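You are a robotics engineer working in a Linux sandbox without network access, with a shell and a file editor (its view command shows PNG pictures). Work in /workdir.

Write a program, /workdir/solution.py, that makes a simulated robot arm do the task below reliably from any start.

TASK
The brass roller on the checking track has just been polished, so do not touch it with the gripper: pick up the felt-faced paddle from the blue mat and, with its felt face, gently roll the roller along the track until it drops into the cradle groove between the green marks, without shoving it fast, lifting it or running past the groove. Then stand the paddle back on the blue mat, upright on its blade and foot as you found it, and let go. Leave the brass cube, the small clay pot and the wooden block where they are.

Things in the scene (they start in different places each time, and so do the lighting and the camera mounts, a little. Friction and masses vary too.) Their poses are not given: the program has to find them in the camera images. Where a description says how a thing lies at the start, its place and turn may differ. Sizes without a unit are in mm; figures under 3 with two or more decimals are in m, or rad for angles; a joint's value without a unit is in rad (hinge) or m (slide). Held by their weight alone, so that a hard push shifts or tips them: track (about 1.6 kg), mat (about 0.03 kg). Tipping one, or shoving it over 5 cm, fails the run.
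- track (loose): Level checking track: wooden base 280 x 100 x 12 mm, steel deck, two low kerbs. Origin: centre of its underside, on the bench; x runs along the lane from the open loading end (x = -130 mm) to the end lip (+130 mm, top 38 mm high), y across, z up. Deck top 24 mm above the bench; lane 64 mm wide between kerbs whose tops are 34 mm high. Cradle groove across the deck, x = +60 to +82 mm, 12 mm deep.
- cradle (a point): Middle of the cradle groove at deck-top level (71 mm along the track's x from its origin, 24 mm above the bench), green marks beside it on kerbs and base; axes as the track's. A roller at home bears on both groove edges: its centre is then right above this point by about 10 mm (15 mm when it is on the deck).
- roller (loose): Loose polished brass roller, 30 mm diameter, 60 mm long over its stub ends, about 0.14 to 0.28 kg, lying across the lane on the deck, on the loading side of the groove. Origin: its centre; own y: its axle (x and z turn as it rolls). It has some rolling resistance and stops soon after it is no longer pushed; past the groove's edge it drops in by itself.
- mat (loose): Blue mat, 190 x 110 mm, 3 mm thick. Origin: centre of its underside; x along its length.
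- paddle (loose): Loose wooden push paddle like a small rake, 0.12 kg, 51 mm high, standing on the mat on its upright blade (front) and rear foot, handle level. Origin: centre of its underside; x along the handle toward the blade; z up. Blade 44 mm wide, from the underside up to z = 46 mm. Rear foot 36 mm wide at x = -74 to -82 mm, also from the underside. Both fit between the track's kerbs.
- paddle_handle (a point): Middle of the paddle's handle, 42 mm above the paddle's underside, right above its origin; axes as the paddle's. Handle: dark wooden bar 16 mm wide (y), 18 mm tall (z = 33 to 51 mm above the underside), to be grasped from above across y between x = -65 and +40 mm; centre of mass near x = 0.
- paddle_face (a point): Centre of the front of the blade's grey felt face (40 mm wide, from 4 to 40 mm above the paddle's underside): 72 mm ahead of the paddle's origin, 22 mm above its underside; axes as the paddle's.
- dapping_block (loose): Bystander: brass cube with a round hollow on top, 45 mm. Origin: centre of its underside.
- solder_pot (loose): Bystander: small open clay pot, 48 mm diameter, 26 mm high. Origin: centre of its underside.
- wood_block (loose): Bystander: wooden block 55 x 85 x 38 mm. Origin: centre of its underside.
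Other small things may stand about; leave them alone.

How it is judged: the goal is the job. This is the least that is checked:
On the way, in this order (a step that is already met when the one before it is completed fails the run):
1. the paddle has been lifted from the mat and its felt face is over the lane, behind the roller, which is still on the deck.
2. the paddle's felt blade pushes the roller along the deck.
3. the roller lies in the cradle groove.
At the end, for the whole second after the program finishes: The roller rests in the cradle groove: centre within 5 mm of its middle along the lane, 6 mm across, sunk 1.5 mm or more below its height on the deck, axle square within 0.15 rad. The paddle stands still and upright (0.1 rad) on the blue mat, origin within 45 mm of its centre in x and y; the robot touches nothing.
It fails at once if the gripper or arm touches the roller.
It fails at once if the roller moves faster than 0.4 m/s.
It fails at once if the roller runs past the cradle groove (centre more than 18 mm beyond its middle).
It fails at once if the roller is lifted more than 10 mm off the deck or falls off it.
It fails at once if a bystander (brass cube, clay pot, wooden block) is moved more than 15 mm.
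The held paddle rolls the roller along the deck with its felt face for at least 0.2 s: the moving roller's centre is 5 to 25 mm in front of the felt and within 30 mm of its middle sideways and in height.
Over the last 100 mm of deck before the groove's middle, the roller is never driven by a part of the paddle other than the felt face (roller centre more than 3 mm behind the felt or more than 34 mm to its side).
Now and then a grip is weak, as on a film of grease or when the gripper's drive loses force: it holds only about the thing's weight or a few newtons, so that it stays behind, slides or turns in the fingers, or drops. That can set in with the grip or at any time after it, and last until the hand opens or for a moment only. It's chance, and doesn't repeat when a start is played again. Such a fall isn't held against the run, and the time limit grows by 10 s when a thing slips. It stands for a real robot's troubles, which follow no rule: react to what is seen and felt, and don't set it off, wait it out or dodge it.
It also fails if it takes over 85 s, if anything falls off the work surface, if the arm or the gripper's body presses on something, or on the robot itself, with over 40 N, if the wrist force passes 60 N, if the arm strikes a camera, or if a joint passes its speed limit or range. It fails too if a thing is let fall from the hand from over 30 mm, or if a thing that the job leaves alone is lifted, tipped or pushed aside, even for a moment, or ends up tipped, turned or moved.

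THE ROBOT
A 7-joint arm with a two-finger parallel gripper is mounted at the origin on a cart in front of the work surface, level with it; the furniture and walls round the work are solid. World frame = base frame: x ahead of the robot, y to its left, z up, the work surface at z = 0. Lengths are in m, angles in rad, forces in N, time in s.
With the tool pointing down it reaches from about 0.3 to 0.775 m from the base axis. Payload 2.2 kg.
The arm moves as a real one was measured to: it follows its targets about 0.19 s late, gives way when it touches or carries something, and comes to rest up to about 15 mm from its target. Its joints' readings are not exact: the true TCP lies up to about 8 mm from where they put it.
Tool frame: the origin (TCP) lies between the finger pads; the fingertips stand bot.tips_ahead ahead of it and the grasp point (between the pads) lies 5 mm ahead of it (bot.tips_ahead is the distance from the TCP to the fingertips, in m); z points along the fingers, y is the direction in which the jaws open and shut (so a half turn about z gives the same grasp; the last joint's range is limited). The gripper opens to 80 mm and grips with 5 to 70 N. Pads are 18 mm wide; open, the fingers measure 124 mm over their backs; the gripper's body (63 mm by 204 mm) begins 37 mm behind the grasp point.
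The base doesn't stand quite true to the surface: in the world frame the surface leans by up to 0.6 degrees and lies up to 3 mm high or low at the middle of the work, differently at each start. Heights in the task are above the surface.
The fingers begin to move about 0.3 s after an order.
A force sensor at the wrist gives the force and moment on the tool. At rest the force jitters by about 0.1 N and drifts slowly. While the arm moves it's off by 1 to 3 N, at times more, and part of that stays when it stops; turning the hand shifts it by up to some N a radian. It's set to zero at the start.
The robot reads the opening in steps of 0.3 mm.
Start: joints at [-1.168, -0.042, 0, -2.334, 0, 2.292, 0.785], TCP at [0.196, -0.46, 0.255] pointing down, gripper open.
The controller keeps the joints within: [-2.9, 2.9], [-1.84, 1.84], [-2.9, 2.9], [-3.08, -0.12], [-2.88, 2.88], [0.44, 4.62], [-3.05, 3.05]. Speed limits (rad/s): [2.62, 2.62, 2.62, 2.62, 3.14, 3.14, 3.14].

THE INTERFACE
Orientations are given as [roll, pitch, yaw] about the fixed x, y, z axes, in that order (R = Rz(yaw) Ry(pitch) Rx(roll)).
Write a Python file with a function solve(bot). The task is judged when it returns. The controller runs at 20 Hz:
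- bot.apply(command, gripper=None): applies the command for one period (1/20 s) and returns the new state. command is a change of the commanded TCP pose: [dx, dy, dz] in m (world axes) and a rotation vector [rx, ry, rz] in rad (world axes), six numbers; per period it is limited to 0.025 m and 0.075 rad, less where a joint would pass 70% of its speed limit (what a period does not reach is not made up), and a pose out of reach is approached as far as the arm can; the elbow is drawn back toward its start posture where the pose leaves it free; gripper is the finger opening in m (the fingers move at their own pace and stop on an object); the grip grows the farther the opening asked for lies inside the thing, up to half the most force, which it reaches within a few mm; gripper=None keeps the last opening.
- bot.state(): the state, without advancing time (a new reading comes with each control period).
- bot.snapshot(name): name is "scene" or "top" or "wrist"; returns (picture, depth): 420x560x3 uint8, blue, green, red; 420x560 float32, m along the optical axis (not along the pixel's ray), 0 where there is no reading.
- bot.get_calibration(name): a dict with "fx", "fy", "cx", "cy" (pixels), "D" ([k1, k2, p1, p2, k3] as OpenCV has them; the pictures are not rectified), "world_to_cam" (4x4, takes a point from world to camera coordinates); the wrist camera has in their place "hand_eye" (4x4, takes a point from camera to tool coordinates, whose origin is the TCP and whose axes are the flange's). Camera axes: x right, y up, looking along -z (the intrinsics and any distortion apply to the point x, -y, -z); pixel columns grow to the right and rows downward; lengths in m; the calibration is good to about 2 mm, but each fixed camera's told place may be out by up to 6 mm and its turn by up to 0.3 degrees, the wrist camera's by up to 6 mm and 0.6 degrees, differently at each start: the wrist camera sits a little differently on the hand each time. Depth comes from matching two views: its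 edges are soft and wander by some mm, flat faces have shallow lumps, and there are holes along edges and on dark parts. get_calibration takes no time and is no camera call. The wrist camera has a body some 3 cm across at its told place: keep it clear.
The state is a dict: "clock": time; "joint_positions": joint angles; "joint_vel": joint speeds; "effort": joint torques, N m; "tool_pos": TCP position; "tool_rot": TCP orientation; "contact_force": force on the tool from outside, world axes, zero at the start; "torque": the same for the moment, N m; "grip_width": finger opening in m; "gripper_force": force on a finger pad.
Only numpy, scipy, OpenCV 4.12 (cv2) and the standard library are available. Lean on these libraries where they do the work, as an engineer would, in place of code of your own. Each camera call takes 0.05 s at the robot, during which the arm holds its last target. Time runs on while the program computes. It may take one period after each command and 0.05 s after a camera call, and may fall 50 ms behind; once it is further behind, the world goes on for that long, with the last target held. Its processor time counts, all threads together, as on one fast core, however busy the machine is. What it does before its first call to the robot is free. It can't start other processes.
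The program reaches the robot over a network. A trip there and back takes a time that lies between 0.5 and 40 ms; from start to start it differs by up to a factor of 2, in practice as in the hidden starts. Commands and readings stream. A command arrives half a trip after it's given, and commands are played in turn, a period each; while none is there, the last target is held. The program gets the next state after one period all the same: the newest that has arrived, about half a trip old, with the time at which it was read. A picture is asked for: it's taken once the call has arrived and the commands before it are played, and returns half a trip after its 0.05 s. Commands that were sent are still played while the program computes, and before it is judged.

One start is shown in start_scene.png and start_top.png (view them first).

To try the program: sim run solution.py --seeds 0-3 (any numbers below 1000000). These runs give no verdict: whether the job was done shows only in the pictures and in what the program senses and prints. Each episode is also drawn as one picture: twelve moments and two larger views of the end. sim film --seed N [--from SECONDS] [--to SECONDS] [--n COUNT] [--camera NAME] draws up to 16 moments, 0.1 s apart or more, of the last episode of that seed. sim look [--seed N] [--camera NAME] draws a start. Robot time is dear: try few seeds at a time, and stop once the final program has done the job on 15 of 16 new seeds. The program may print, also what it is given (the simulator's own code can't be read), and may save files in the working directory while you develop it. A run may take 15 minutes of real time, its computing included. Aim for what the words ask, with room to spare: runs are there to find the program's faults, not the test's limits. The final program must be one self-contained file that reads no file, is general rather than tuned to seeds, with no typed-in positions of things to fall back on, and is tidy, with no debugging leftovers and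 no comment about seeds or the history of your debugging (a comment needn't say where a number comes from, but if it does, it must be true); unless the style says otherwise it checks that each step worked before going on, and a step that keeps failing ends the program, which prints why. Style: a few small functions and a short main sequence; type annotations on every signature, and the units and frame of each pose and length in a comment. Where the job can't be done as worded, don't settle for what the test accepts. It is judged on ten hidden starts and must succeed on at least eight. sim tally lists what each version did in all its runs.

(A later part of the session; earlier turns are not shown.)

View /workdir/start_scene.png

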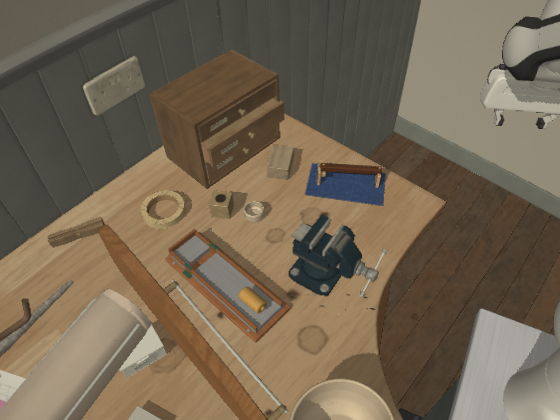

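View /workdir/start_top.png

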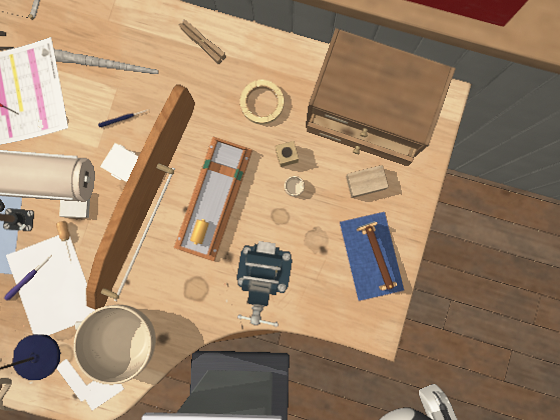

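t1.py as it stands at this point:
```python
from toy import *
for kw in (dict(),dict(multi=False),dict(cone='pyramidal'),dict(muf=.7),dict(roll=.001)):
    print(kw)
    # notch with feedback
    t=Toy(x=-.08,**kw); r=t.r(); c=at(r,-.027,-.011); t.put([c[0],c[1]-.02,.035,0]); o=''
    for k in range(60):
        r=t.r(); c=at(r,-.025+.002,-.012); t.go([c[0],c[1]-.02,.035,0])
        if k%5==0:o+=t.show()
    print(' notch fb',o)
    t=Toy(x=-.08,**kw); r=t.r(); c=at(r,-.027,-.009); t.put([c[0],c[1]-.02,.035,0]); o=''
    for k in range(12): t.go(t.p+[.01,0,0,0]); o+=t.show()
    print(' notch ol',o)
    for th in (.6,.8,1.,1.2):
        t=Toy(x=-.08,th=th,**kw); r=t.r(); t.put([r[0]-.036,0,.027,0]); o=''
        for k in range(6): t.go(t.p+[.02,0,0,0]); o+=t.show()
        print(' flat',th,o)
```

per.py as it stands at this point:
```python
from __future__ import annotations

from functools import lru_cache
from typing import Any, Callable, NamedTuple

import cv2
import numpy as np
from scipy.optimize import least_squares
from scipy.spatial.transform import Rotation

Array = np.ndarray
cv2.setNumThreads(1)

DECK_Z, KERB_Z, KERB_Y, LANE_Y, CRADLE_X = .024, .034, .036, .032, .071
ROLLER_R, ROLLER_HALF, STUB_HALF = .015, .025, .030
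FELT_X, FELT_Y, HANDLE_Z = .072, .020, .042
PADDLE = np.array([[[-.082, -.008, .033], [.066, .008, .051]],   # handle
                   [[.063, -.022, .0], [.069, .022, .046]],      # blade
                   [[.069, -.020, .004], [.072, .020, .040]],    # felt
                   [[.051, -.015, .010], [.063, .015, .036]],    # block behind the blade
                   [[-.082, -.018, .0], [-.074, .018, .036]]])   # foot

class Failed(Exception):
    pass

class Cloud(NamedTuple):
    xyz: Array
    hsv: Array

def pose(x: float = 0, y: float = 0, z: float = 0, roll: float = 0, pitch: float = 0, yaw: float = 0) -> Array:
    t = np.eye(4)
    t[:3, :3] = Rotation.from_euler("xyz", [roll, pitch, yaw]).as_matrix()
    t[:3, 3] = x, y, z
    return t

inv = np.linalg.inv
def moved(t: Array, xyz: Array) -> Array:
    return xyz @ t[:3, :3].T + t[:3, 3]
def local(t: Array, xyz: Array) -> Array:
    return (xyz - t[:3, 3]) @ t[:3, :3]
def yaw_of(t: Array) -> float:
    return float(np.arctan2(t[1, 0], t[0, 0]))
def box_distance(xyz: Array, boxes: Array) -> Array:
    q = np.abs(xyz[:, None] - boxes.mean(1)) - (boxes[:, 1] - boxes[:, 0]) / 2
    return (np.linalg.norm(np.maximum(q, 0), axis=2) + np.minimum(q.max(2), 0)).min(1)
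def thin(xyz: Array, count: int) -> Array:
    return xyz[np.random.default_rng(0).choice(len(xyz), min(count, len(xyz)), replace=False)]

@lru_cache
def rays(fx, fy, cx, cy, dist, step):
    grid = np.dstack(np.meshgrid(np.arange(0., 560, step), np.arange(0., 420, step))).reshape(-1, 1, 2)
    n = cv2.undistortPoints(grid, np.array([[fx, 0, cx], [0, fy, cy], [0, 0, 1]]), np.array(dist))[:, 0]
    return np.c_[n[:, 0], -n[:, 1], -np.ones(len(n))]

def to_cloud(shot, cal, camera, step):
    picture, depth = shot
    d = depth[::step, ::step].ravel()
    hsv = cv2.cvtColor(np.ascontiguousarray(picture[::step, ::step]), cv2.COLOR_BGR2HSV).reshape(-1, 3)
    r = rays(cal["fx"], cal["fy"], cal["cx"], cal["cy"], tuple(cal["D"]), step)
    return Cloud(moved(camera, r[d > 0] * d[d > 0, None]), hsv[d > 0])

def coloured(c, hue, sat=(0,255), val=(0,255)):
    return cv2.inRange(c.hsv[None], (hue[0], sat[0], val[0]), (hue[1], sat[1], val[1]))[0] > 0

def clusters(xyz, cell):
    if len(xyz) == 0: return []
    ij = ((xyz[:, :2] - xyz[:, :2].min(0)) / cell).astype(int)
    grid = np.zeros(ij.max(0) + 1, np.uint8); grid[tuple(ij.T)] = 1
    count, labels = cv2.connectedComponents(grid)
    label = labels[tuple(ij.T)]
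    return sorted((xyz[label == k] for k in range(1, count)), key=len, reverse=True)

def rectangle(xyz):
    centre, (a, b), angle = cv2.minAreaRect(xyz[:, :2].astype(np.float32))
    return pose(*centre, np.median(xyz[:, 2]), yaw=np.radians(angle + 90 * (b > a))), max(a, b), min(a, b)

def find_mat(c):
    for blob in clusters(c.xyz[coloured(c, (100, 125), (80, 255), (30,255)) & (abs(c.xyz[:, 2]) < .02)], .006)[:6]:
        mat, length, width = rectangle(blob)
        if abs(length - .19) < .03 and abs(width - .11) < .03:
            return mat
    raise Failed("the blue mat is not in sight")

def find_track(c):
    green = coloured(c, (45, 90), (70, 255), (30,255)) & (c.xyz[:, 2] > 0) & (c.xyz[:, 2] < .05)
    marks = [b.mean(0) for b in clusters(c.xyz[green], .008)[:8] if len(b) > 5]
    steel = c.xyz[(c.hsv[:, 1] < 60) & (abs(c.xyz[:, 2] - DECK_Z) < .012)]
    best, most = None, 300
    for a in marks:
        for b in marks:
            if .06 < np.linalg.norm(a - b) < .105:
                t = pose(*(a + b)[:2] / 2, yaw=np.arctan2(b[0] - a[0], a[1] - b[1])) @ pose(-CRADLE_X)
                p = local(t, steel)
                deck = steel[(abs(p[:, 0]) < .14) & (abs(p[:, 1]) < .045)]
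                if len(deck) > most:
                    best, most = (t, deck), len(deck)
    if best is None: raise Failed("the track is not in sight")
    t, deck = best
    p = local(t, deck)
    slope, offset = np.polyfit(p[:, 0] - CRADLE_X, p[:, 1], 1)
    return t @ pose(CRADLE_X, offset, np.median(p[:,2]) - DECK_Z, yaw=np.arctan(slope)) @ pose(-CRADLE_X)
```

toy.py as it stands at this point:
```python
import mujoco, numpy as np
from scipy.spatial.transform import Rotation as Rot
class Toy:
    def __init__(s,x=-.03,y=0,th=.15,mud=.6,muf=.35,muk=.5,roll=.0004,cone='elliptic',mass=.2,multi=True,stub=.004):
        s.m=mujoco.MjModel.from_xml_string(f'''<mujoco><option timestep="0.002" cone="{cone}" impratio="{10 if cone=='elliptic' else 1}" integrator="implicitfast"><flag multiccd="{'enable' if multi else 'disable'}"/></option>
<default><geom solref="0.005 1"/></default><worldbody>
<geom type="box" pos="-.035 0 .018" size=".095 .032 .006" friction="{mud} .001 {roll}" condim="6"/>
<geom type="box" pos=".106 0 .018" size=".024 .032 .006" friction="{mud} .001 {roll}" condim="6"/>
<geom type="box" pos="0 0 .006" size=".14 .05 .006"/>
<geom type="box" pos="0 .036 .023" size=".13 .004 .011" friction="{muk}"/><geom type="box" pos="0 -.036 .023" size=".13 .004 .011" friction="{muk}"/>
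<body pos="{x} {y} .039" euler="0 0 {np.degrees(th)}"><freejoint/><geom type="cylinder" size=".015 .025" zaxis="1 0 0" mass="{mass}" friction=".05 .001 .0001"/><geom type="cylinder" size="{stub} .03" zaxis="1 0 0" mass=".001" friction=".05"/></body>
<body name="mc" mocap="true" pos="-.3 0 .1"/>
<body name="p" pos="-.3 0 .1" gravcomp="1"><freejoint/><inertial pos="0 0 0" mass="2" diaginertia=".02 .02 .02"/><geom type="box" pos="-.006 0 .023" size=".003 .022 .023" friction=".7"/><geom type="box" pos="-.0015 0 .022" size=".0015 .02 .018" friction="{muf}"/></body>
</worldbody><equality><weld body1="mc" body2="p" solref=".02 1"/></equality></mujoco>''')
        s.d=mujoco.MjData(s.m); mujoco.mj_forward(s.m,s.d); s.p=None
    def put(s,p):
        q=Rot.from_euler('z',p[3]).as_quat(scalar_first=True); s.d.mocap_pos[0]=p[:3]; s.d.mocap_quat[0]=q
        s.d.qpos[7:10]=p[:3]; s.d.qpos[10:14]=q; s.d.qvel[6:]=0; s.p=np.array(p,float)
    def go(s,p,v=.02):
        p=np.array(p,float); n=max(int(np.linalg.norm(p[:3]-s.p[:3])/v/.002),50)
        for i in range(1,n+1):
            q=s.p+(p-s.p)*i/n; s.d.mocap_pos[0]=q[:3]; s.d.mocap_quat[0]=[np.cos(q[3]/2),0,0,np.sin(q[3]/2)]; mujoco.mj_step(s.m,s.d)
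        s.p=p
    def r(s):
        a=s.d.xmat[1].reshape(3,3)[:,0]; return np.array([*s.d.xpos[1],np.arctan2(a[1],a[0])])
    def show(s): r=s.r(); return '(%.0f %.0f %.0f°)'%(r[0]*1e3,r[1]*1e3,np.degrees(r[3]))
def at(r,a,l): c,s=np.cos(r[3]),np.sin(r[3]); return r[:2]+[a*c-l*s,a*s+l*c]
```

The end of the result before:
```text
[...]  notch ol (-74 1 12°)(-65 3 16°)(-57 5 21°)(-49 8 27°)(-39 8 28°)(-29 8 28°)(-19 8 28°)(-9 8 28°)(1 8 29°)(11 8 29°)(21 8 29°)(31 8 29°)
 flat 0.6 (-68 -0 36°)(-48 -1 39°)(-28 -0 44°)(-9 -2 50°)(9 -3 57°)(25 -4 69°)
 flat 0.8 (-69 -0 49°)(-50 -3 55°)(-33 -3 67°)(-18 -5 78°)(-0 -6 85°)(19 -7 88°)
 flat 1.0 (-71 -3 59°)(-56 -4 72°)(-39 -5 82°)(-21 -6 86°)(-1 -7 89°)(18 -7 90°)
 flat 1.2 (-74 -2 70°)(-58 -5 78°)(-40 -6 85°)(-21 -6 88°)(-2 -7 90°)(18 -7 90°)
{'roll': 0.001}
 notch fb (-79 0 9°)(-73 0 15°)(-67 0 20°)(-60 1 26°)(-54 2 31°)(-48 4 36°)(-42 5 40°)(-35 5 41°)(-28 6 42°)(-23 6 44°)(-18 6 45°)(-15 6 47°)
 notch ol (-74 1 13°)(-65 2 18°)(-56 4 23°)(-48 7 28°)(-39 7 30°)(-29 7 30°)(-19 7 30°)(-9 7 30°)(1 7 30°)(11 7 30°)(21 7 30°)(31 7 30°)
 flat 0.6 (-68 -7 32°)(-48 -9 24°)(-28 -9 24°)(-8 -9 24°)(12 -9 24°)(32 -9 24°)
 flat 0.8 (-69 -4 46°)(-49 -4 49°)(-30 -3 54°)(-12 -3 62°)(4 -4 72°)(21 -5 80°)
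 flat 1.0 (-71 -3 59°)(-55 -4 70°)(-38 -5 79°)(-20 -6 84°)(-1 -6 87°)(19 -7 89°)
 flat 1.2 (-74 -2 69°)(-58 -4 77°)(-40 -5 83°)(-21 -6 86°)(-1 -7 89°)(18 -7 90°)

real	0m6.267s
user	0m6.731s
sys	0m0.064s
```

```bash
cd /workdir; sed -i 's/coloured(c, (100, 125), (80, 255), (30,255))/coloured(c, (103, 130), (35, 255), (30,255))/' per.py
cat > per2.py <<'E'

def peak(values, width=.0006):
    counts, edges = np.histogram(values, np.arange(values.min(), values.max() + 2 * width, width))
    return float(np.median(values[abs(values - edges[counts.argmax()] - width / 2) < 2 * width]))

def camera_offset(c, opening):
    p = c.xyz[(abs(c.xyz[:, 2]) < .016) & (abs(c.xyz[:, 0]) < .025)]
    z = peak(p[:, 2])
    pads = p[p[:, 2] > z + .002]
    y = (peak(pads[pads[:, 1] > 0, 1]) + peak(pads[pads[:, 1] < 0, 1])) / 2
    return pose(.009 - peak(pads[:, 0]), -y, -.0045 - z)

def fit(xyz, distance, start, axes, stiff=.002):
    p = local(start, xyz)
    def change(v):
        full = np.zeros(6); full[list(axes)] = v
        return pose(*full)
    scale = np.array([1, 1, 1, 20, 20, 20])[list(axes)]
    r = least_squares(lambda v: np.r_[distance(local(change(v), p)), v / scale * .3], np.zeros(len(axes)), loss="cauchy", f_scale=.0015,
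                      x_scale=scale * .002, max_nfev=12, ftol=1e-3)
    return start @ change(r.x), float(np.mean(abs(r.fun) < .002))

def paddle_distance(p): return box_distance(p, PADDLE)

def find_paddle(c, mat):
    p = local(mat, c.xyz)
    xyz = clusters(c.xyz[(abs(p[:, 0]) < .125) & (abs(p[:, 1]) < .06) & (p[:, 2] > .03) & (p[:, 2] < .06)], .004)[0]
    guess = rectangle(xyz)[0]; guess[2, 3] = np.percentile(xyz[:, 2], 75) - .051
    fits = [fit(thin(xyz, 700), paddle_distance, guess @ pose(yaw=a) @ pose(.005), (0, 1, 2, 4, 5)) for a in (0, np.pi)]
    print('paddle fits', [f[1] for f in fits])
    return max(fits, key=lambda f: f[1])[0]

def refine_track(c, track):
    near = abs(local(track, c.xyz) - [0, 0, DECK_Z]) < [.15, .06, .025]
    c = Cloud(c.xyz[near.all(1)], c.hsv[near.all(1)])
    p = local(track, c.xyz)
    steel = (c.hsv[:, 1] < 70) & (abs(p[:, 0]) < .125) & (abs(p[:, 1]) < .028)
    if steel.sum() < 200: return track
    steel &= abs(p[:, 2] - np.median(p[steel, 2])) < .005
    track, _ = fit(thin(c.xyz[steel], 300), lambda q: q[:, 2] - DECK_Z, track, (2, 3, 4))
    p = local(track, c.xyz)
    kerb = (abs(p[:, 2] - KERB_Z) < .0015) & (abs(abs(p[:, 1]) - KERB_Y) < .012) & (abs(p[:, 0]) < .12)
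    if kerb.sum() > 100:
        p = local(track, c.xyz[kerb]); mid = p[:,0].mean()
        slope, off = np.polyfit(p[:, 0], p[:, 1] - KERB_Y * np.sign(p[:, 1]), 1)
        track = track @ pose(0, off, yaw=slope)
    p = local(track, c.xyz)
    green = p[coloured(c, (45, 90), (70, 255)) & (abs(p[:, 2] - KERB_Z) < .002), 0]
    if len(green) > 30:
        low, high = np.percentile(green, [3, 97])
        if high - low > .018: track = track @ pose((low + high) / 2 - CRADLE_X)
    return track

def find_roller(c, track, paddle=None):
    """pose in track frame; x along the axle"""
    p = local(track, c.xyz)
    keep = (abs(p[:, 0]) < .125) & (abs(p[:, 1]) < .034) & (p[:, 2] > KERB_Z + .004) & (p[:, 2] < .06) & coloured(c, (14, 35), (110, 255))
    xyz = c.xyz[keep]
    if paddle is not None:
        xyz = xyz[box_distance(local(paddle, xyz), np.array([[[-.09, -.025, -.01], [FELT_X, .025, .06]]])) > 0]
    if len(xyz) < 100: return None
    p = local(track, clusters(xyz, .003)[0])
    top = np.percentile(p[:, 2], 95)
    ridge = p[p[:, 2] > top - .002]
    vx, vy, x, y = cv2.fitLine(ridge[:, :2].astype(np.float32), cv2.DIST_L2, 0, .01, .01).ravel()
    r, share = fit(thin(p[p[:, 2] > top - .011], 300), lambda q: np.hypot(q[:, 1], q[:, 2]) - ROLLER_R, pose(x, y, top - ROLLER_R, yaw=np.arctan2(vy, vx)), (1, 2, 5))
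    q = local(r, p)
    low, high = np.percentile(q[q[:, 2] > .008, 0], [1, 99])
    middle = (low + high) / 2
    if high - low < .046 and paddle is not None:
        middle = low + ROLLER_HALF - .0005 if local(r, local(track, paddle[:3, 3]))[0] < 0 else high - ROLLER_HALF + .0005
    return r @ pose(middle), high - low, share

FLIP = pose(roll=np.pi)
def difference(a, b):
    return np.r_[a[:3, 3] - b[:3, 3], Rotation.from_matrix(a[:3, :3] @ b[:3, :3].T).as_rotvec()]
def coordinates(tool):
    roll, pitch, yaw = Rotation.from_matrix((tool @ FLIP)[:3, :3]).as_euler("xyz")
    middle = np.arctan2(tool[1, 3], tool[0, 3]) + np.pi / 4
    return np.r_[tool[:3, 3], roll, pitch, middle + (yaw - middle + np.pi) % (2 * np.pi) - np.pi]

class Arm:
    def __init__(self, bot):
        self.bot = bot
        self.state = bot.state()
        self.aims = [self.tool] * 4
        self.cal = bot.get_calibration("wrist")
        self.eye = self.cal["hand_eye"]
        self.eye = camera_offset(to_cloud(bot.snapshot("wrist"), self.cal, self.eye, 1), 0) @ self.eye
        self.log = []; self.shots = []
    @property
    def tool(self): return pose(*self.state["tool_pos"], *self.state["tool_rot"])
    @property
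    def aim(self): return self.aims[-1]
    def tick(self, aim, opening=None):
        step = difference(aim, self.aim)
        error = difference(self.aims[-4], self.tool)
        recent = difference(aim, self.aims[-4])
        slow = np.linalg.norm(recent[:3]) < .016 and np.linalg.norm(recent[3:]) < .06
        self.state = self.bot.apply(step + (.12 * error if slow else 0), opening)
        self.aims = self.aims[1:] + [aim]
        self.log.append((self.state, aim))
    def hold(self, seconds, opening=None):
        for _ in range(round(seconds * 20)): self.tick(self.aim, opening)
    def move(self, goal, speed=.25, opening=None):
        a, b = coordinates(self.aim), coordinates(goal)
        n = int(20 * max(np.linalg.norm((b - a)[:3]) / speed, np.linalg.norm((b - a)[3:]) / .85)) + 6
        for s in (1 - np.cos(np.linspace(0, np.pi, n + 1)[1:])) / 2:
            self.tick(pose(*(a + (b - a) * s)) @ FLIP, opening)
    def slide(self, goal, ticks):
        a, b = coordinates(self.aim), coordinates(goal)
        for s in np.linspace(0, 1, ticks + 1)[1:]:
            self.tick(pose(*(a + (b - a) * s)) @ FLIP)
    def look(self, step=2):
        shot = self.bot.snapshot("wrist")
        self.state = self.bot.state()
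        self.shots.append((self.state, shot))
        return to_cloud(shot, self.cal, self.tool @ self.eye, step)

def held_pose(c, tool, grip):
    p = local(tool @ grip, c.xyz)
    near = (abs(p[:, 1]) < .03) & (p[:, 2] > .034) & (p[:, 2] < .065) & (p[:, 0] < FELT_X + .004) & (local(tool, c.xyz)[:, 0] > .014)
    t, share = fit(thin(c.xyz[near], 600), paddle_distance, tool @ grip, (0, 1, 2, 4))
    return inv(tool) @ t, share
def fmt(t): return np.r_[t[:3,3]*1e3, np.degrees(Rotation.from_matrix(t[:3,:3]).as_euler('xyz'))].round(1).tolist()
E
cat > e1.py <<'E'

def begin(bot,g=.03,beta=0):
    cal=bot.get_calibration('top'); top=to_cloud(bot.snapshot('top'),cal,inv(cal['world_to_cam']),1)
    mat,track=find_mat(top),find_track(top)
    arm=Arm(bot)
    arm.move(track@pose(.03,-.01,.22)@pose(pitch=-.2)@FLIP); arm.hold(.3)
    c=arm.look(); print('track',fmt(track)); track=refine_track(c,track); print(fmt(track)); track=refine_track(c,track); print(fmt(track))
    r=find_roller(c,track); print('roller',fmt(r[0]),r[1:])
    if abs(yaw_of(mat))>np.pi/2: mat=mat@pose(yaw=np.pi)
    arm.move(mat@pose(0,0,.2)@pose(pitch=-.2)@FLIP); arm.hold(.3)
    pad=find_paddle(arm.look(),mat); print('paddle',fmt(pad))
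    G=pose(g,0,HANDLE_Z)@pose(pitch=-beta)@pose(0,0,.005)@FLIP
    arm.move(pose(z=.04)@pad@G,opening=.05); arm.move(pad@G,.08); arm.hold(.6); print('err',(difference(arm.tool,arm.aim)*1e3).round(1))
    arm.hold(1.,0.); print(arm.state['grip_width'],arm.state['gripper_force'],arm.state['contact_force'])
    grip=inv(G); arm.move(pose(z=.03)@arm.aim,.1); arm.hold(.2)
    for _ in range(2):
        grip,sh=held_pose(arm.look(),arm.tool,grip); print('grip',fmt(inv(grip)@FLIP),sh,arm.state['contact_force'])
    arm.move(pose(z=.13)@arm.aim)
    return arm,track,r[0],grip,pad
def ang(r): return (yaw_of(r)+np.pi/2)%np.pi-np.pi/2
def solve(bot):
    import pickle
    arm,track,r,grip,pad=begin(bot)
    try:
        def tool(x,y,z,yaw=0): return track@pose(x,y,z,yaw=yaw)@pose(-FELT_X)@inv(grip)
        def see():
            nonlocal track,r
            c=arm.look(); track=refine_track(c,track); o=find_roller(c,track,arm.tool@grip)
            if o: r=o[0]
            f=inv(track)@arm.tool@grip@pose(FELT_X)
            R=pose(*r[:3,3],yaw=ang(r)); cor=local(R,moved(f,np.array([0,.02,0])))
            print('%.1f'%arm.state['clock'],'r',(r[:3,3]*1e3).round(1),'%.1f'%np.degrees(ang(r)),o and np.round(o[1:],3),'felt',fmt(f),'corner',(cor[:2]*1e3).round(1),arm.state['contact_force'].round(1))
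            return R,f
        R=pose(*r[:3,3],yaw=ang(r)); c=moved(R,np.array([-.04,-.011,0]))
        arm.move(tool(c[0],c[1]-.02,.17)); arm.move(tool(c[0],c[1]-.02,.06)); arm.hold(.3); R,f=see()
        c=moved(R,np.array([-.036,-.011,0])); arm.move(tool(c[0],c[1]-.02,.0365),.05); arm.hold(.6)
        for k in range(30):
            R,f=see()
            if ang(r)>.8: break
            cor=local(R,moved(f,np.array([0,.02,0])))
            c=moved(R,np.array([min(cor[0]+.006,-.020),-.011,0])); arm.slide(tool(c[0],c[1]-.02,.0365),6)
        x=f[0,3]-.02; arm.move(tool(x,f[1,3],.0365),.05); arm.move(tool(x,0,.0365),.05); arm.move(tool(x,0,.029),.05)
        for k in range(30):
            R,f=see()
            if r[0,3]>.05: break
            x+=.006; arm.slide(tool(x,0,.029),6)
    finally:
        pickle.dump(dict(log=arm.log,shots=arm.shots,eye=arm.eye,cal=arm.cal,track=track,grip=grip,pad=pad),open('data/e.pkl','wb'))
E
cat per.py per2.py e1.py > x.py; sim run x.py --seeds 16
```

```text
seed 16: stopped at 31.01 s: the program stopped with an error, or used up its computing time (31.01 s)
  peaks (forces smoothed over 0.04 s; joint_speed as a share of its limit): {'wrist_N': 3.82, 'joint_speed': 0.39}
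  printed:
    Traceback (most recent call last):
      File "/workdir/x.py", line 274, in solve
        pickle.dump(dict(log=arm.log,shots=arm.shots,eye=arm.eye,cal=arm.cal,track=track,grip=grip,pad=pad),open('data/e.pkl','wb'))
        ~~~~~~~~~~~^^^^^^^^^^^^^^^^^^^^^^^^^^^^^^^^^^^^^^^^^^^^^^^^^^^^^^^^^^^^^^^^^^^^^^^^^^^^^^^^^^^^^^^^^^^^^^^^^^^^^^^^^^^^^^^^^
    OSError: [Errno 27] File too large
    track [622.1, 31.8, 6.6, 0.0, 0.0, -14.8]
    [632.2, 26.6, 4.5, -1.3, -0.8, -14.9]
    [632.3, 26.7, 4.5, -1.3, -0.8, -14.9]
    roller [-57.4, -0.8, 38.5, 0.0, 0.0, 7.8] (np.float64(0.05158878486888078), 0.9207920792079208)
    paddle fits [0.948936170212766, 0.875177304964539]
    paddle [513.3, -312.8, 9.1, 0.0, 0.6, 17.9]
    err [ 2.4 -2.  -3.9 -4.3  4.8 -0.1]
    0.015848 34.786736369132996 [ 0.61103349  0.28099569 -1.00516346]
    grip [29.6, -0.1, 44.2, -0.0, 0.8, 0.0] 0.9900662251655629 [ 0.37674286  0.04442883 -0.67378628]
    grip [29.6, -0.4, 44.1, -0.0, 0.5, 0.0] 0.9884105960264901 [ 0.48794272  0.74692771 -0.61871464]
    13.1 r [-61.3  -1.8  38.6] 5.0 [0.03 0.99] felt [-107.1, -41.4, 57.0, 0.7, 0.3, -2.9] corner [-46.4 -15.7] [-0.6 -0.  -1.9]
    14.5 r [-63.   -2.1  38.6] 5.8 [0.04 0.99] felt [-93.8, -36.3, 33.9, -0.7, -0.1, 0.5] corner [-32.3 -10.9] [0.1 0.9 0.4]
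    14.9 r [-62.1  -2.2  38.6] 5.3 [0.041 0.993] felt [-91.4, -37.0, 34.2, -0.3, -0.4, 0.6] corner [-30.7 -12. ] [ 0.1  0.4 -1.2]
    15.3 r [-62.7  -1.8  38.5] 5.6 [0.047 0.997] felt [-86.0, -35.7, 37.3, -0.4, -0.3, -0.4] corner [-24.4 -11.6] [ 0.5  0.5 -1.2]
    15.7 r [-60.5  -0.3  38.4] 8.8 [0.048 1.   ] felt [-82.9, -34.6, 37.3, -0.6, -0.2, -0.2] corner [-24.3 -10.7] [ 0.1  0.4 -0.6]
    16.0 r [-58.2   1.9  38.5] 14.2 [0.049 0.997] felt [-79.7, -33.3, 36.3, 0.4, -0.4, -0.1] corner [-24.5  -9.4] [ 0.4  0.2 -1. ]
    16.4 r [-55.7   3.2  38.6] 18.8 [0.05  0.997] felt [-76.1, -33.4, 35.9, 0.7, -0.7, -0.0] corner [-24.7  -9.1] [ 0.1  0.2 -1.2]
    16.8 r [-54.    4.8  38.6] 24.6 [0.049 0.987] felt [-72.5, -33.5, 36.4, 0.3, -0.3, 0.0] corner [-24.4  -8.9] [-0.  -0.1 -1.1]
    17.2 r [-51.9   6.3  38.6] 30.1 [0.049 0.993] felt [-68.4, -33.1, 36.8, -0.0, 0.2, 0.2] corner [-24.1  -8.5] [-0.3  0.1 -1. ]
    17.6 r [-50.4   6.7  38.6] 31.7 [0.048 0.99 ] felt [-65.6, -33.3, 36.3, 0.0, 0.1, 0.1] corner [-23.5  -9. ] [ 0.1  0.4 -0.9]
    17.9 r [-47.7   6.9  38.6] 32.2 [0.048 0.987] felt [-63.0, -33.1, 36.2, -0.2, 0.1, 0.0] corner [-23.7  -8.7] [-0.2  0.1 -1.1]
    18.3 r [-44.4   6.9  38.5] 32.0 [0.048 0.99 ] felt [-59.9, -32.9, 36.2, -0.2, -0.0, 0.1] corner [-23.7  -8.5] [ 0.3  0.2 -0.7]
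    18.7 r [-41.3   7.1  38.6] 31.3 [0.048 0.987] felt [-57.0, -32.5, 36.3, 0.3, -0.1, 0.0] corner [-23.7  -8.6] [-0.2  0.4 -1. ]
    19.1 r [-38.    7.4  38.6] 31.5 [0.048 0.997] felt [-53.8, -32.4, 36.8, -0.1, 0.1, 0.1] corner [-23.8  -8.5] [-0.7  0.2 -1.5]
    19.5 r [-34.8   7.5  38.7] 31.2 [0.048 1.   ] felt [-50.7, -32.3, 36.8, 0.0, -0.0, 0.0] corner [-23.8  -8.7] [-0.3  0.4 -0.8]
    19.9 r [-31.5   7.4  38.6] 30.8 [0.048 0.993] felt [-47.6, -32.1, 36.6, -0.1, -0.0, 0.2] corner [-23.8  -8.4] [-0.2  0.5 -1.4]
    20.2 r [-28.3   7.7  38.7] 30.0 [0.048 0.997] felt [-44.5, -31.8, 36.3, 0.3, -0.2, 0.1] corner [-23.8  -8.8] [ 0.   0.8 -1.4]
    20.6 r [-25.    7.6  38.6] 30.4 [0.048 0.99 ] felt [-41.4, -31.7, 36.6, -0.1, 0.1, 0.1] corner [-23.9  -8.3] [ 0.1  0.3 -1. ]
    21.0 r [-21.6   7.3  38.7] 31.2 [0.048 0.993] felt [-37.5, -32.3, 36.9, -0.2, 0.0, 0.1] corner [-23.9  -8.5] [-0.  -0.2 -1.1]
    21.4 r [-18.5   7.4  38.5] 31.6 [0.048 0.99 ] felt [-34.5, -32.3, 36.7, -0.3, -0.0, 0.1] corner [-23.9  -8.4] [-0.4 -0.2 -1.5]
    21.7 r [-15.2   7.4  38.6] 30.8 [0.048 0.997] felt [-31.2, -32.2, 36.4, -0.0, 0.1, 0.1] corner [-23.7  -8.6] [-0.2 -0.1 -1. ]
    22.1 r [-12.2   7.5  38.7] 30.4 [0.048 0.993] felt [-28.1, -32.0, 36.3, 0.1, -0.1, 0.1] corner [-23.7  -8.7] [-0.4 -0.  -1.2]
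    22.5 r [-9.1  7.5 38.6] 30.9 [0.048 0.993] felt [-25.3, -31.9, 36.3, 0.1, -0.0, -0.0] corner [-23.8  -8.3] [-0.7 -0.5 -1.3]
    22.9 r [-5.8  7.6 38.6] 30.7 [0.048 0.99 ] felt [-22.0, -31.9, 36.4, 0.2, 0.0, -0.0] corner [-23.9  -8.5] [ 0.2 -0.  -1.2]
    23.3 r [-2.6  7.6 38.6] 30.9 [0.049 0.997] felt [-18.7, -32.0, 36.7, -0.1, 0.1, 0.0] corner [-23.9  -8.5] [ 0.  -0.3 -1.2]
    23.6 r [ 1.   7.8 38.6] 30.2 [0.048 0.99 ] felt [-15.4, -31.8, 36.8, -0.4, 0.1, -0.0] corner [-24.   -8.6] [-0.2 -0.5 -1.2]
    24.0 r [ 4.3  8.1 38.6] 29.6 [0.048 0.993] felt [-12.3, -31.2, 36.4, 0.2, -0.2, 0.1] corner [-24.   -8.5] [-0.2 -0.4 -1.1]
    24.4 r [ 7.7  8.1 38.6] 29.0 [0.049 0.983] felt [-9.4, -30.8, 36.4, 0.2, -0.2, 0.1] corner [-24.2  -8.3] [-0.   0.3 -1.4]
    24.8 r [11.3  8.1 38.6] 29.2 [0.049 0.993] felt [-5.8, -30.8, 36.6, 0.1, 0.0, 0.1] corner [-24.1  -8.2] [-0.3 -0.3 -1.3]
    25.1 r [14.7  8.  38.6] 29.2 [0.048 0.993] felt [-2.3, -30.9, 36.6, 0.0, 0.1, 0.0] corner [-24.   -8.2] [-0.4  0.4 -1.3]
    25.5 r [18.2  8.1 38.6] 29.1 [0.049 0.993] felt [1.3, -30.9, 36.5, -0.1, 0.1, -0.0] corner [-24.   -8.4] [-0.   0.  -1.7]
    28.0 r [22.8  6.9 38.6] 30.4 [0.031 0.97 ] felt [-22.2, 1.5, 39.0, 0.1, -0.6, 1.8] corner [-32.   35.7] [ 0.3  1.1 -1.3]
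    28.4 r [24.3  7.  38.6] 29.9 [0.035 0.98 ] felt [-15.7, -0.2, 30.4, 0.1, -0.2, 1.2] corner [-28.7  31.2] [ 0.8  0.5 -0.3]
    28.7 r [23.9  6.9 38.4] 30.5 [0.045 0.977] felt [-7.2, 0.4, 27.4, -0.2, -0.6, -0.2] corner [-19.9  27.3] [ 0.4  0.1 -1. ]
    29.1 r [25.9  2.  38.5] 31.2 [0.048 0.987] felt [-2.0, 1.3, 27.9, 0.1, -0.8, -0.2] corner [-13.8  30.9] [ 0.2  0.1 -1.1]
    29.5 r [31.3 -6.4 38.6] 30.1 [0.048 0.993] felt [3.3, 0.3, 29.6, 0.3, -0.3, -0.7] corner [-10.5  37.1] [-0.4  0.3 -0.6]
    29.9 r [35.1 -8.5 38.8] 28.3 [0.048 0.99 ] felt [7.7, 0.2, 29.4, -0.1, -0.0, -0.7] corner [-10.3  38.1] [-0.5  0.6 -0.5]
    30.2 r [ 41.4 -10.2  38.5] 23.8 [0.047 1.   ] felt [14.4, 0.5, 28.9, 0.3, 0.3, -0.4] corner [-12.1  38.8] [ 0.1  0.2 -1.4]
    30.6 r [ 47.5 -10.4  38.6] 22.8 [0.046 0.997] felt [20.7, -0.1, 28.8, 0.1, 0.1, -0.1] corner [-13.   38.3] [-0.6 -0.4 -1. ]
    31.0 r [ 55.2 -11.1  38.8] 19.4 [0.045 0.993] felt [26.2, 1.1, 29.1, -0.2, -0.0, -0.1] corner [-16.6  40. ] [-0.4  0.2 -1.2]
seed 16 drawn, picture: /workdir/pics/film_42_16.png
1 run
```

```bash
cd /workdir; sim film --seed 16 --from 13 --to 31 --n 12 --camera wrist; ls pics
```

View /workdir/pics/film_42_16.png

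```text
picture: /workdir/pics/part_0_16.png
film_42_16.png
film_9_2.png
part_0_16.png
```

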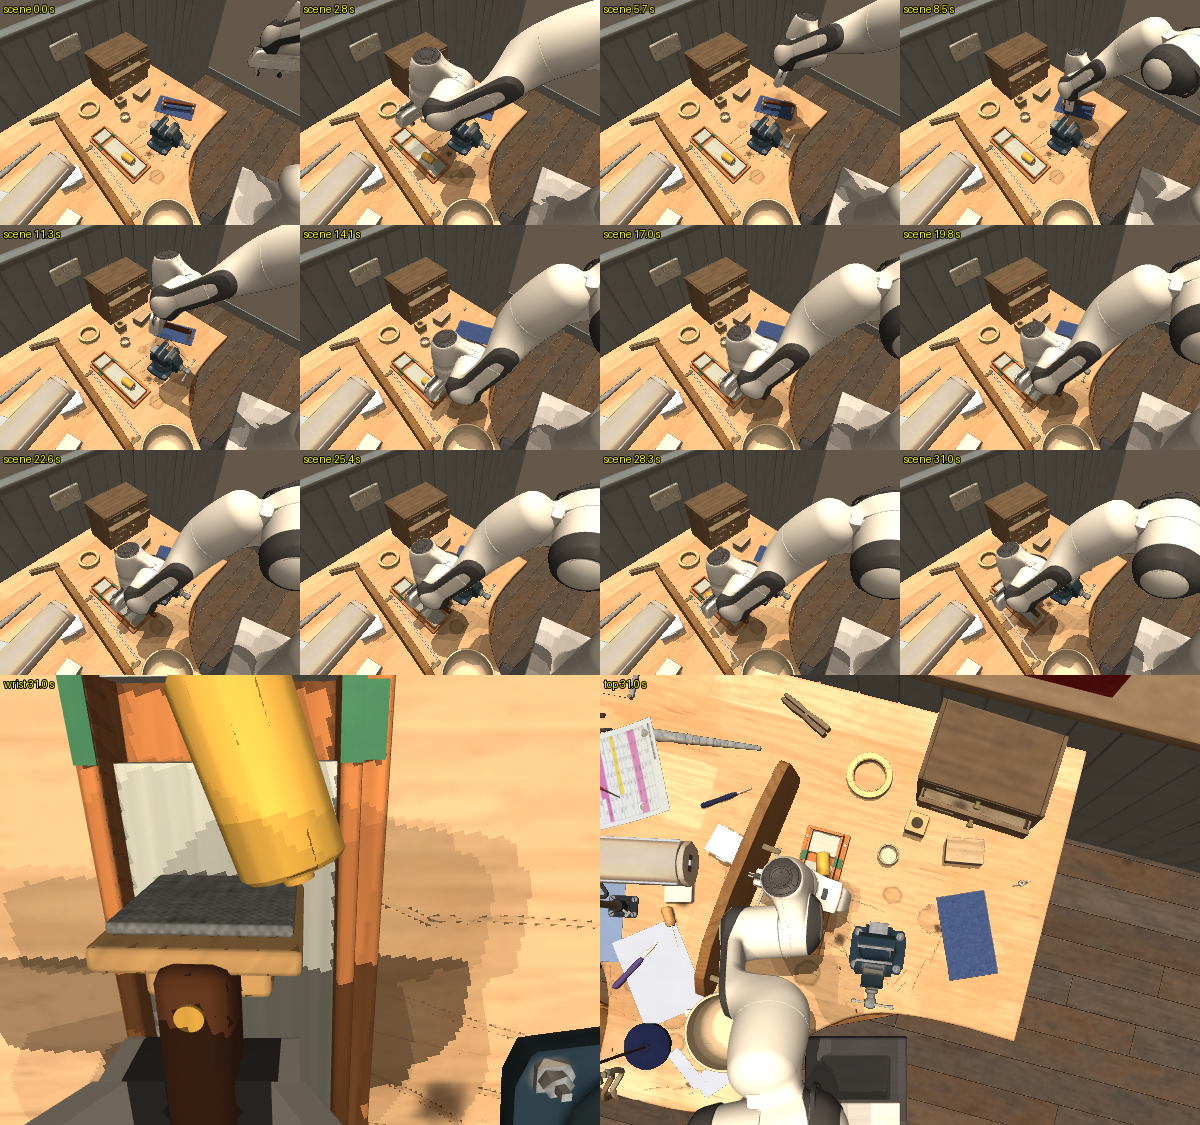

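```bash
cd /workdir; sed -i 's|<geom type="cylinder" size=".015 .025" zaxis="1 0 0" mass="{mass}" friction=".05 .001 .0001"/>|<geom type="cylinder" size=".015 {half}" zaxis="1 0 0" mass="{mass}" friction=".05 .001 .0001"/><geom type="cylinder" size=".0148 .025" zaxis="1 0 0" mass=".001" friction=".05 .001 .0001"/>|; s/stub=.004)/stub=.0045,half=.015)/' toy.py
cat > t1.py <<'E'
from toy import *
for kw in (dict(mud=.4),dict(mud=.4,muk=.7),dict(mud=.8,muk=.3),dict(mud=.4,muf=.15),dict(mud=.4,cone='pyramidal')):
    print(kw)
    t=Toy(x=-.062,y=-.002,th=.1,**kw); t.put([-.091,-.036,.036,0]); o=''
    for k in range(8): t.go(t.p+[.0035,.0005,0,0],.01); o+=t.show()
    print(' replay',o)
    t=Toy(x=-.08,y=-.009,th=.3,**kw); r=t.r(); c=at(r,-.027,-.011); t.put([c[0],c[1]-.02,.036,0]); o=''
    for k in range(40):
        r=t.r(); c=at(r,-.025+.001,-.0125); t.go([c[0],c[1]-.02,.036,0],.01)
        if k%5==0:o+=t.show()
    print(' notch fb',o)
    for th in (.52,.7,.85,1.):
      for name,yaw,corner in (('flat',0,0),('yaw',-.3,0),('corner',0,1)):
        t=Toy(x=-.08,th=th,**kw); r=t.r(); t.put([r[0]-.036,0,.028+.008*corner,yaw]); o=''
        for k in range(100):
            if corner:
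                c=at(t.r(),-.021,.015); t.go([c[0]+.001 if k>3 else t.p[0],c[1]+.02,.036,0])
            else: t.go(t.p+[.001,0,0,0])
            if k%20==19:o+=t.show()
        print('  ',name,th,o)
E
time python3 t1.py
```

```text
{'mud': 0.4}
 replay (-62 -2 6°)(-61 -1 8°)(-59 0 13°)(-56 2 17°)(-53 3 20°)(-51 5 23°)(-49 7 26°)(-46 8 28°)
 notch fb (-80 -9 18°)(-77 -8 24°)(-75 -8 29°)(-73 -7 34°)(-71 -5 39°)(-69 -4 43°)(-67 -2 47°)(-67 2 51°)
   flat 0.52 (-67 -9 26°)(-47 -9 26°)(-27 -9 26°)(-7 -9 26°)(13 -9 26°)
   yaw 0.52 (-69 -8 26°)(-51 -16 6°)(-31 -18 1°)(-11 -18 1°)(9 -18 1°)
   corner 0.52 (-78 -4 31°)(-75 -7 35°)(-75 -6 36°)(-72 -6 36°)(-67 -6 38°)
   flat 0.7 (-68 -6 38°)(-47 -9 26°)(-27 -9 26°)(-7 -9 26°)(13 -9 26°)
   yaw 0.7 (-72 -5 44°)(-58 -3 64°)(-42 -4 73°)(-22 -4 73°)(-2 -4 73°)
   corner 0.7 (-77 -3 40°)(-74 -4 46°)(-71 -3 61°)(-66 -4 72°)(-58 -5 79°)
   flat 0.85 (-69 -4 52°)(-53 -4 67°)(-39 -5 80°)(-20 -6 86°)(-1 -7 89°)
   yaw 0.85 (-74 -4 52°)(-61 -4 71°)(-42 -4 73°)(-22 -4 73°)(-2 -4 73°)
   corner 0.85 (-76 -4 49°)(-73 -3 63°)(-67 -4 73°)(-59 -5 80°)(-50 -6 84°)
   flat 1.0 (-71 -3 61°)(-57 -4 76°)(-40 -6 84°)(-21 -7 88°)(-1 -7 90°)
   yaw 1.0 (-76 -3 58°)(-62 -4 73°)(-42 -4 73°)(-22 -4 73°)(-2 -4 73°)
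   corner 1.0 (-75 -3 58°)(-70 -4 70°)(-62 -5 78°)(-54 -5 83°)(-44 -6 86°)
{'mud': 0.4, 'muk': 0.7}
 replay (-62 -2 6°)(-61 -1 8°)(-59 0 13°)(-56 2 17°)(-53 3 20°)(-51 5 23°)(-49 7 26°)(-46 8 28°)
 notch fb (-80 -9 18°)(-77 -8 24°)(-75 -8 29°)(-73 -7 34°)(-71 -5 39°)(-69 -4 44°)(-67 -2 47°)(-67 2 51°)
   flat 0.52 (-67 -9 26°)(-47 -9 25°)(-27 -9 24°)(-7 -9 24°)(13 -11 19°)
   yaw 0.52 (-69 -9 23°)(-51 -18 1°)(-31 -18 0°)(-11 -18 0°)(9 -18 0°)
   corner 0.52 (-78 -4 31°)(-76 -7 34°)(-75 -6 35°)(-73 -6 35°)(-71 -7 34°)
   flat 0.7 (-67 -6 36°)(-47 -9 25°)(-27 -9 24°)(-7 -9 23°)(13 -11 19°)
   yaw 0.7 (-71 -5 41°)(-53 -4 49°)(-40 -4 68°)(-22 -4 73°)(-2 -4 73°)
   corner 0.7 (-77 -3 40°)(-75 -5 41°)(-71 -6 35°)(-66 -8 28°)(-59 -11 21°)
   flat 0.85 (-69 -4 50°)(-50 -3 57°)(-36 -4 72°)(-20 -5 82°)(-1 -6 87°)
   yaw 0.85 (-74 -4 52°)(-61 -4 71°)(-42 -4 73°)(-22 -4 73°)(-2 -4 73°)
   corner 0.85 (-76 -4 49°)(-73 -3 61°)(-68 -4 72°)(-60 -5 79°)(-51 -6 84°)
   flat 1.0 (-71 -3 61°)(-57 -4 76°)(-40 -6 84°)(-21 -6 88°)(-1 -7 90°)
   yaw 1.0 (-76 -3 58°)(-62 -4 73°)(-42 -4 73°)(-22 -4 73°)(-2 -4 73°)
   corner 1.0 (-75 -3 58°)(-70 -4 70°)(-63 -5 78°)(-54 -5 83°)(-44 -6 86°)
{'mud': 0.8, 'muk': 0.3}
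 replay (-62 -2 6°)(-61 -2 8°)(-59 -1 13°)(-56 1 17°)(-53 3 20°)(-51 4 22°)(-48 6 26°)(-46 8 28°)
 notch fb (-80 -9 18°)(-77 -9 24°)(-75 -8 28°)(-73 -7 34°)(-71 -5 39°)(-69 -4 44°)(-68 -2 47°)(-67 1 50°)
   flat 0.52 (-67 -9 25°)(-47 -11 18°)(-26 -11 18°)(-6 -11 17°)(14 -11 17°)
   yaw 0.52 (-69 -8 28°)(-51 -15 8°)(-31 -18 0°)(-11 -18 0°)(9 -18 0°)
   corner 0.52 (-77 -5 30°)(-75 -6 37°)(-71 -4 48°)(-67 -3 62°)(-62 -4 74°)
   flat 0.7 (-68 -5 40°)(-48 -6 36°)(-27 -9 25°)(-6 -11 18°)(14 -11 18°)
   yaw 0.7 (-72 -5 44°)(-60 -4 69°)(-42 -4 73°)(-22 -4 73°)(-2 -4 73°)
   corner 0.7 (-77 -4 40°)(-74 -4 48°)(-71 -3 63°)(-65 -4 75°)(-58 -5 82°)
   flat 0.85 (-70 -4 53°)(-55 -4 71°)(-40 -6 84°)(-21 -7 88°)(-1 -7 89°)
   yaw 0.85 (-74 -4 52°)(-62 -4 73°)(-42 -4 73°)(-22 -4 73°)(-2 -4 73°)
   corner 0.85 (-76 -4 49°)(-72 -3 62°)(-67 -4 74°)(-60 -5 82°)(-51 -6 86°)
   flat 1.0 (-71 -3 61°)(-58 -5 79°)(-41 -6 87°)(-21 -7 89°)(-1 -7 90°)
   yaw 1.0 (-75 -3 57°)(-62 -4 73°)(-42 -4 73°)(-22 -4 73°)(-2 -4 73°)
   corner 1.0 (-74 -3 59°)(-70 -4 72°)(-63 -5 80°)(-54 -6 85°)(-44 -6 87°)
{'mud': 0.4, 'muf': 0.15}
 replay (-62 -2 6°)(-61 -2 8°)(-59 -0 14°)(-57 2 19°)(-54 4 23°)(-53 7 28°)(-50 8 29°)(-46 8 28°)
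 notch fb (-80 -9 18°)(-82 8 22°)(-84 14 9°)(-85 17 -3°)(-84 20 -21°)(-84 21 -41°)(-82 23 -57°)(-75 25 -62°)
   flat 0.52 (-67 -9 25°)(-47 -10 22°)(-26 -13 13°)(-6 -18 -0°)(14 -18 -0°)
   yaw 0.52 (-69 -9 23°)(-51 -18 1°)(-31 -18 0°)(-11 -18 0°)(9 -18 0°)
   corner 0.52 (-78 -4 31°)(-75 -7 35°)(-75 -6 36°)(-69 -7 34°)(-62 -7 34°)
   flat 0.7 (-67 -7 34°)(-47 -9 24°)(-27 -11 19°)(-6 -15 8°)(14 -18 -0°)
   yaw 0.7 (-71 -5 39°)(-49 -9 26°)(-31 -17 3°)(-11 -18 0°)(9 -18 0°)
   corner 0.7 (-77 -3 40°)(-73 -5 44°)(-68 -4 52°)(-62 -3 61°)(-55 -4 69°)
   flat 0.85 (-69 -4 48°)(-48 -5 41°)(-27 -9 25°)(-7 -10 23°)(14 -12 15°)
   yaw 0.85 (-73 -4 50°)(-58 -3 64°)(-42 -4 73°)(-22 -4 73°)(-2 -4 73°)
   corner 0.85 (-76 -4 49°)(-70 -3 57°)(-64 -3 66°)(-57 -4 73°)(-48 -5 79°)
   flat 1.0 (-71 -3 59°)(-55 -4 71°)(-39 -5 81°)(-20 -6 85°)(-1 -6 88°)
   yaw 1.0 (-75 -3 58°)(-62 -4 72°)(-42 -4 73°)(-22 -4 73°)(-2 -4 73°)
   corner 1.0 (-74 -3 58°)(-68 -4 66°)(-61 -4 73°)(-52 -5 79°)(-43 -5 83°)
{'mud': 0.4, 'cone': 'pyramidal'}
 replay (-62 -2 6°)(-61 -1 9°)(-59 0 16°)(-56 2 18°)(-54 3 21°)(-51 5 22°)(-48 6 24°)(-45 7 26°)
 notch fb (-80 -9 18°)(-77 -9 25°)(-75 -8 28°)(-72 -7 32°)(-69 -6 35°)(-66 -6 38°)(-63 -5 41°)(-60 -4 44°)
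   flat 0.52 (-67 -9 26°)(-47 -9 26°)(-27 -9 26°)(-7 -9 26°)(13 -9 26°)
   yaw 0.52 (-69 -8 28°)(-51 -17 2°)(-31 -18 1°)(-11 -18 0°)(9 -18 0°)
   corner 0.52 (-77 -4 31°)(-74 -6 36°)(-70 -4 49°)(-66 -3 62°)(-60 -4 73°)
   flat 0.7 (-68 -5 41°)(-48 -5 40°)(-27 -6 35°)(-7 -9 26°)(13 -9 26°)
   yaw 0.7 (-71 -5 43°)(-56 -3 58°)(-42 -4 73°)(-22 -4 73°)(-2 -4 73°)
   corner 0.7 (-77 -3 40°)(-74 -4 49°)(-69 -3 63°)(-63 -4 73°)(-55 -5 80°)
   flat 0.85 (-69 -4 51°)(-51 -3 59°)(-36 -4 72°)(-20 -5 83°)(-1 -6 87°)
   yaw 0.85 (-74 -4 51°)(-61 -4 70°)(-42 -4 73°)(-22 -4 73°)(-2 -4 73°)
   corner 0.85 (-76 -4 49°)(-71 -3 62°)(-65 -4 73°)(-57 -5 79°)(-48 -6 84°)
   flat 1.0 (-71 -3 60°)(-57 -4 75°)(-40 -6 84°)(-21 -6 88°)(-1 -7 90°)
   yaw 1.0 (-76 -3 58°)(-62 -4 73°)(-42 -4 73°)(-22 -4 73°)(-2 -4 73°)
   corner 1.0 (-74 -3 58°)(-69 -4 70°)(-62 -5 78°)(-53 -5 83°)(-43 -6 86°)

real	0m24.337s
user	0m24.751s
sys	0m0.076s
```

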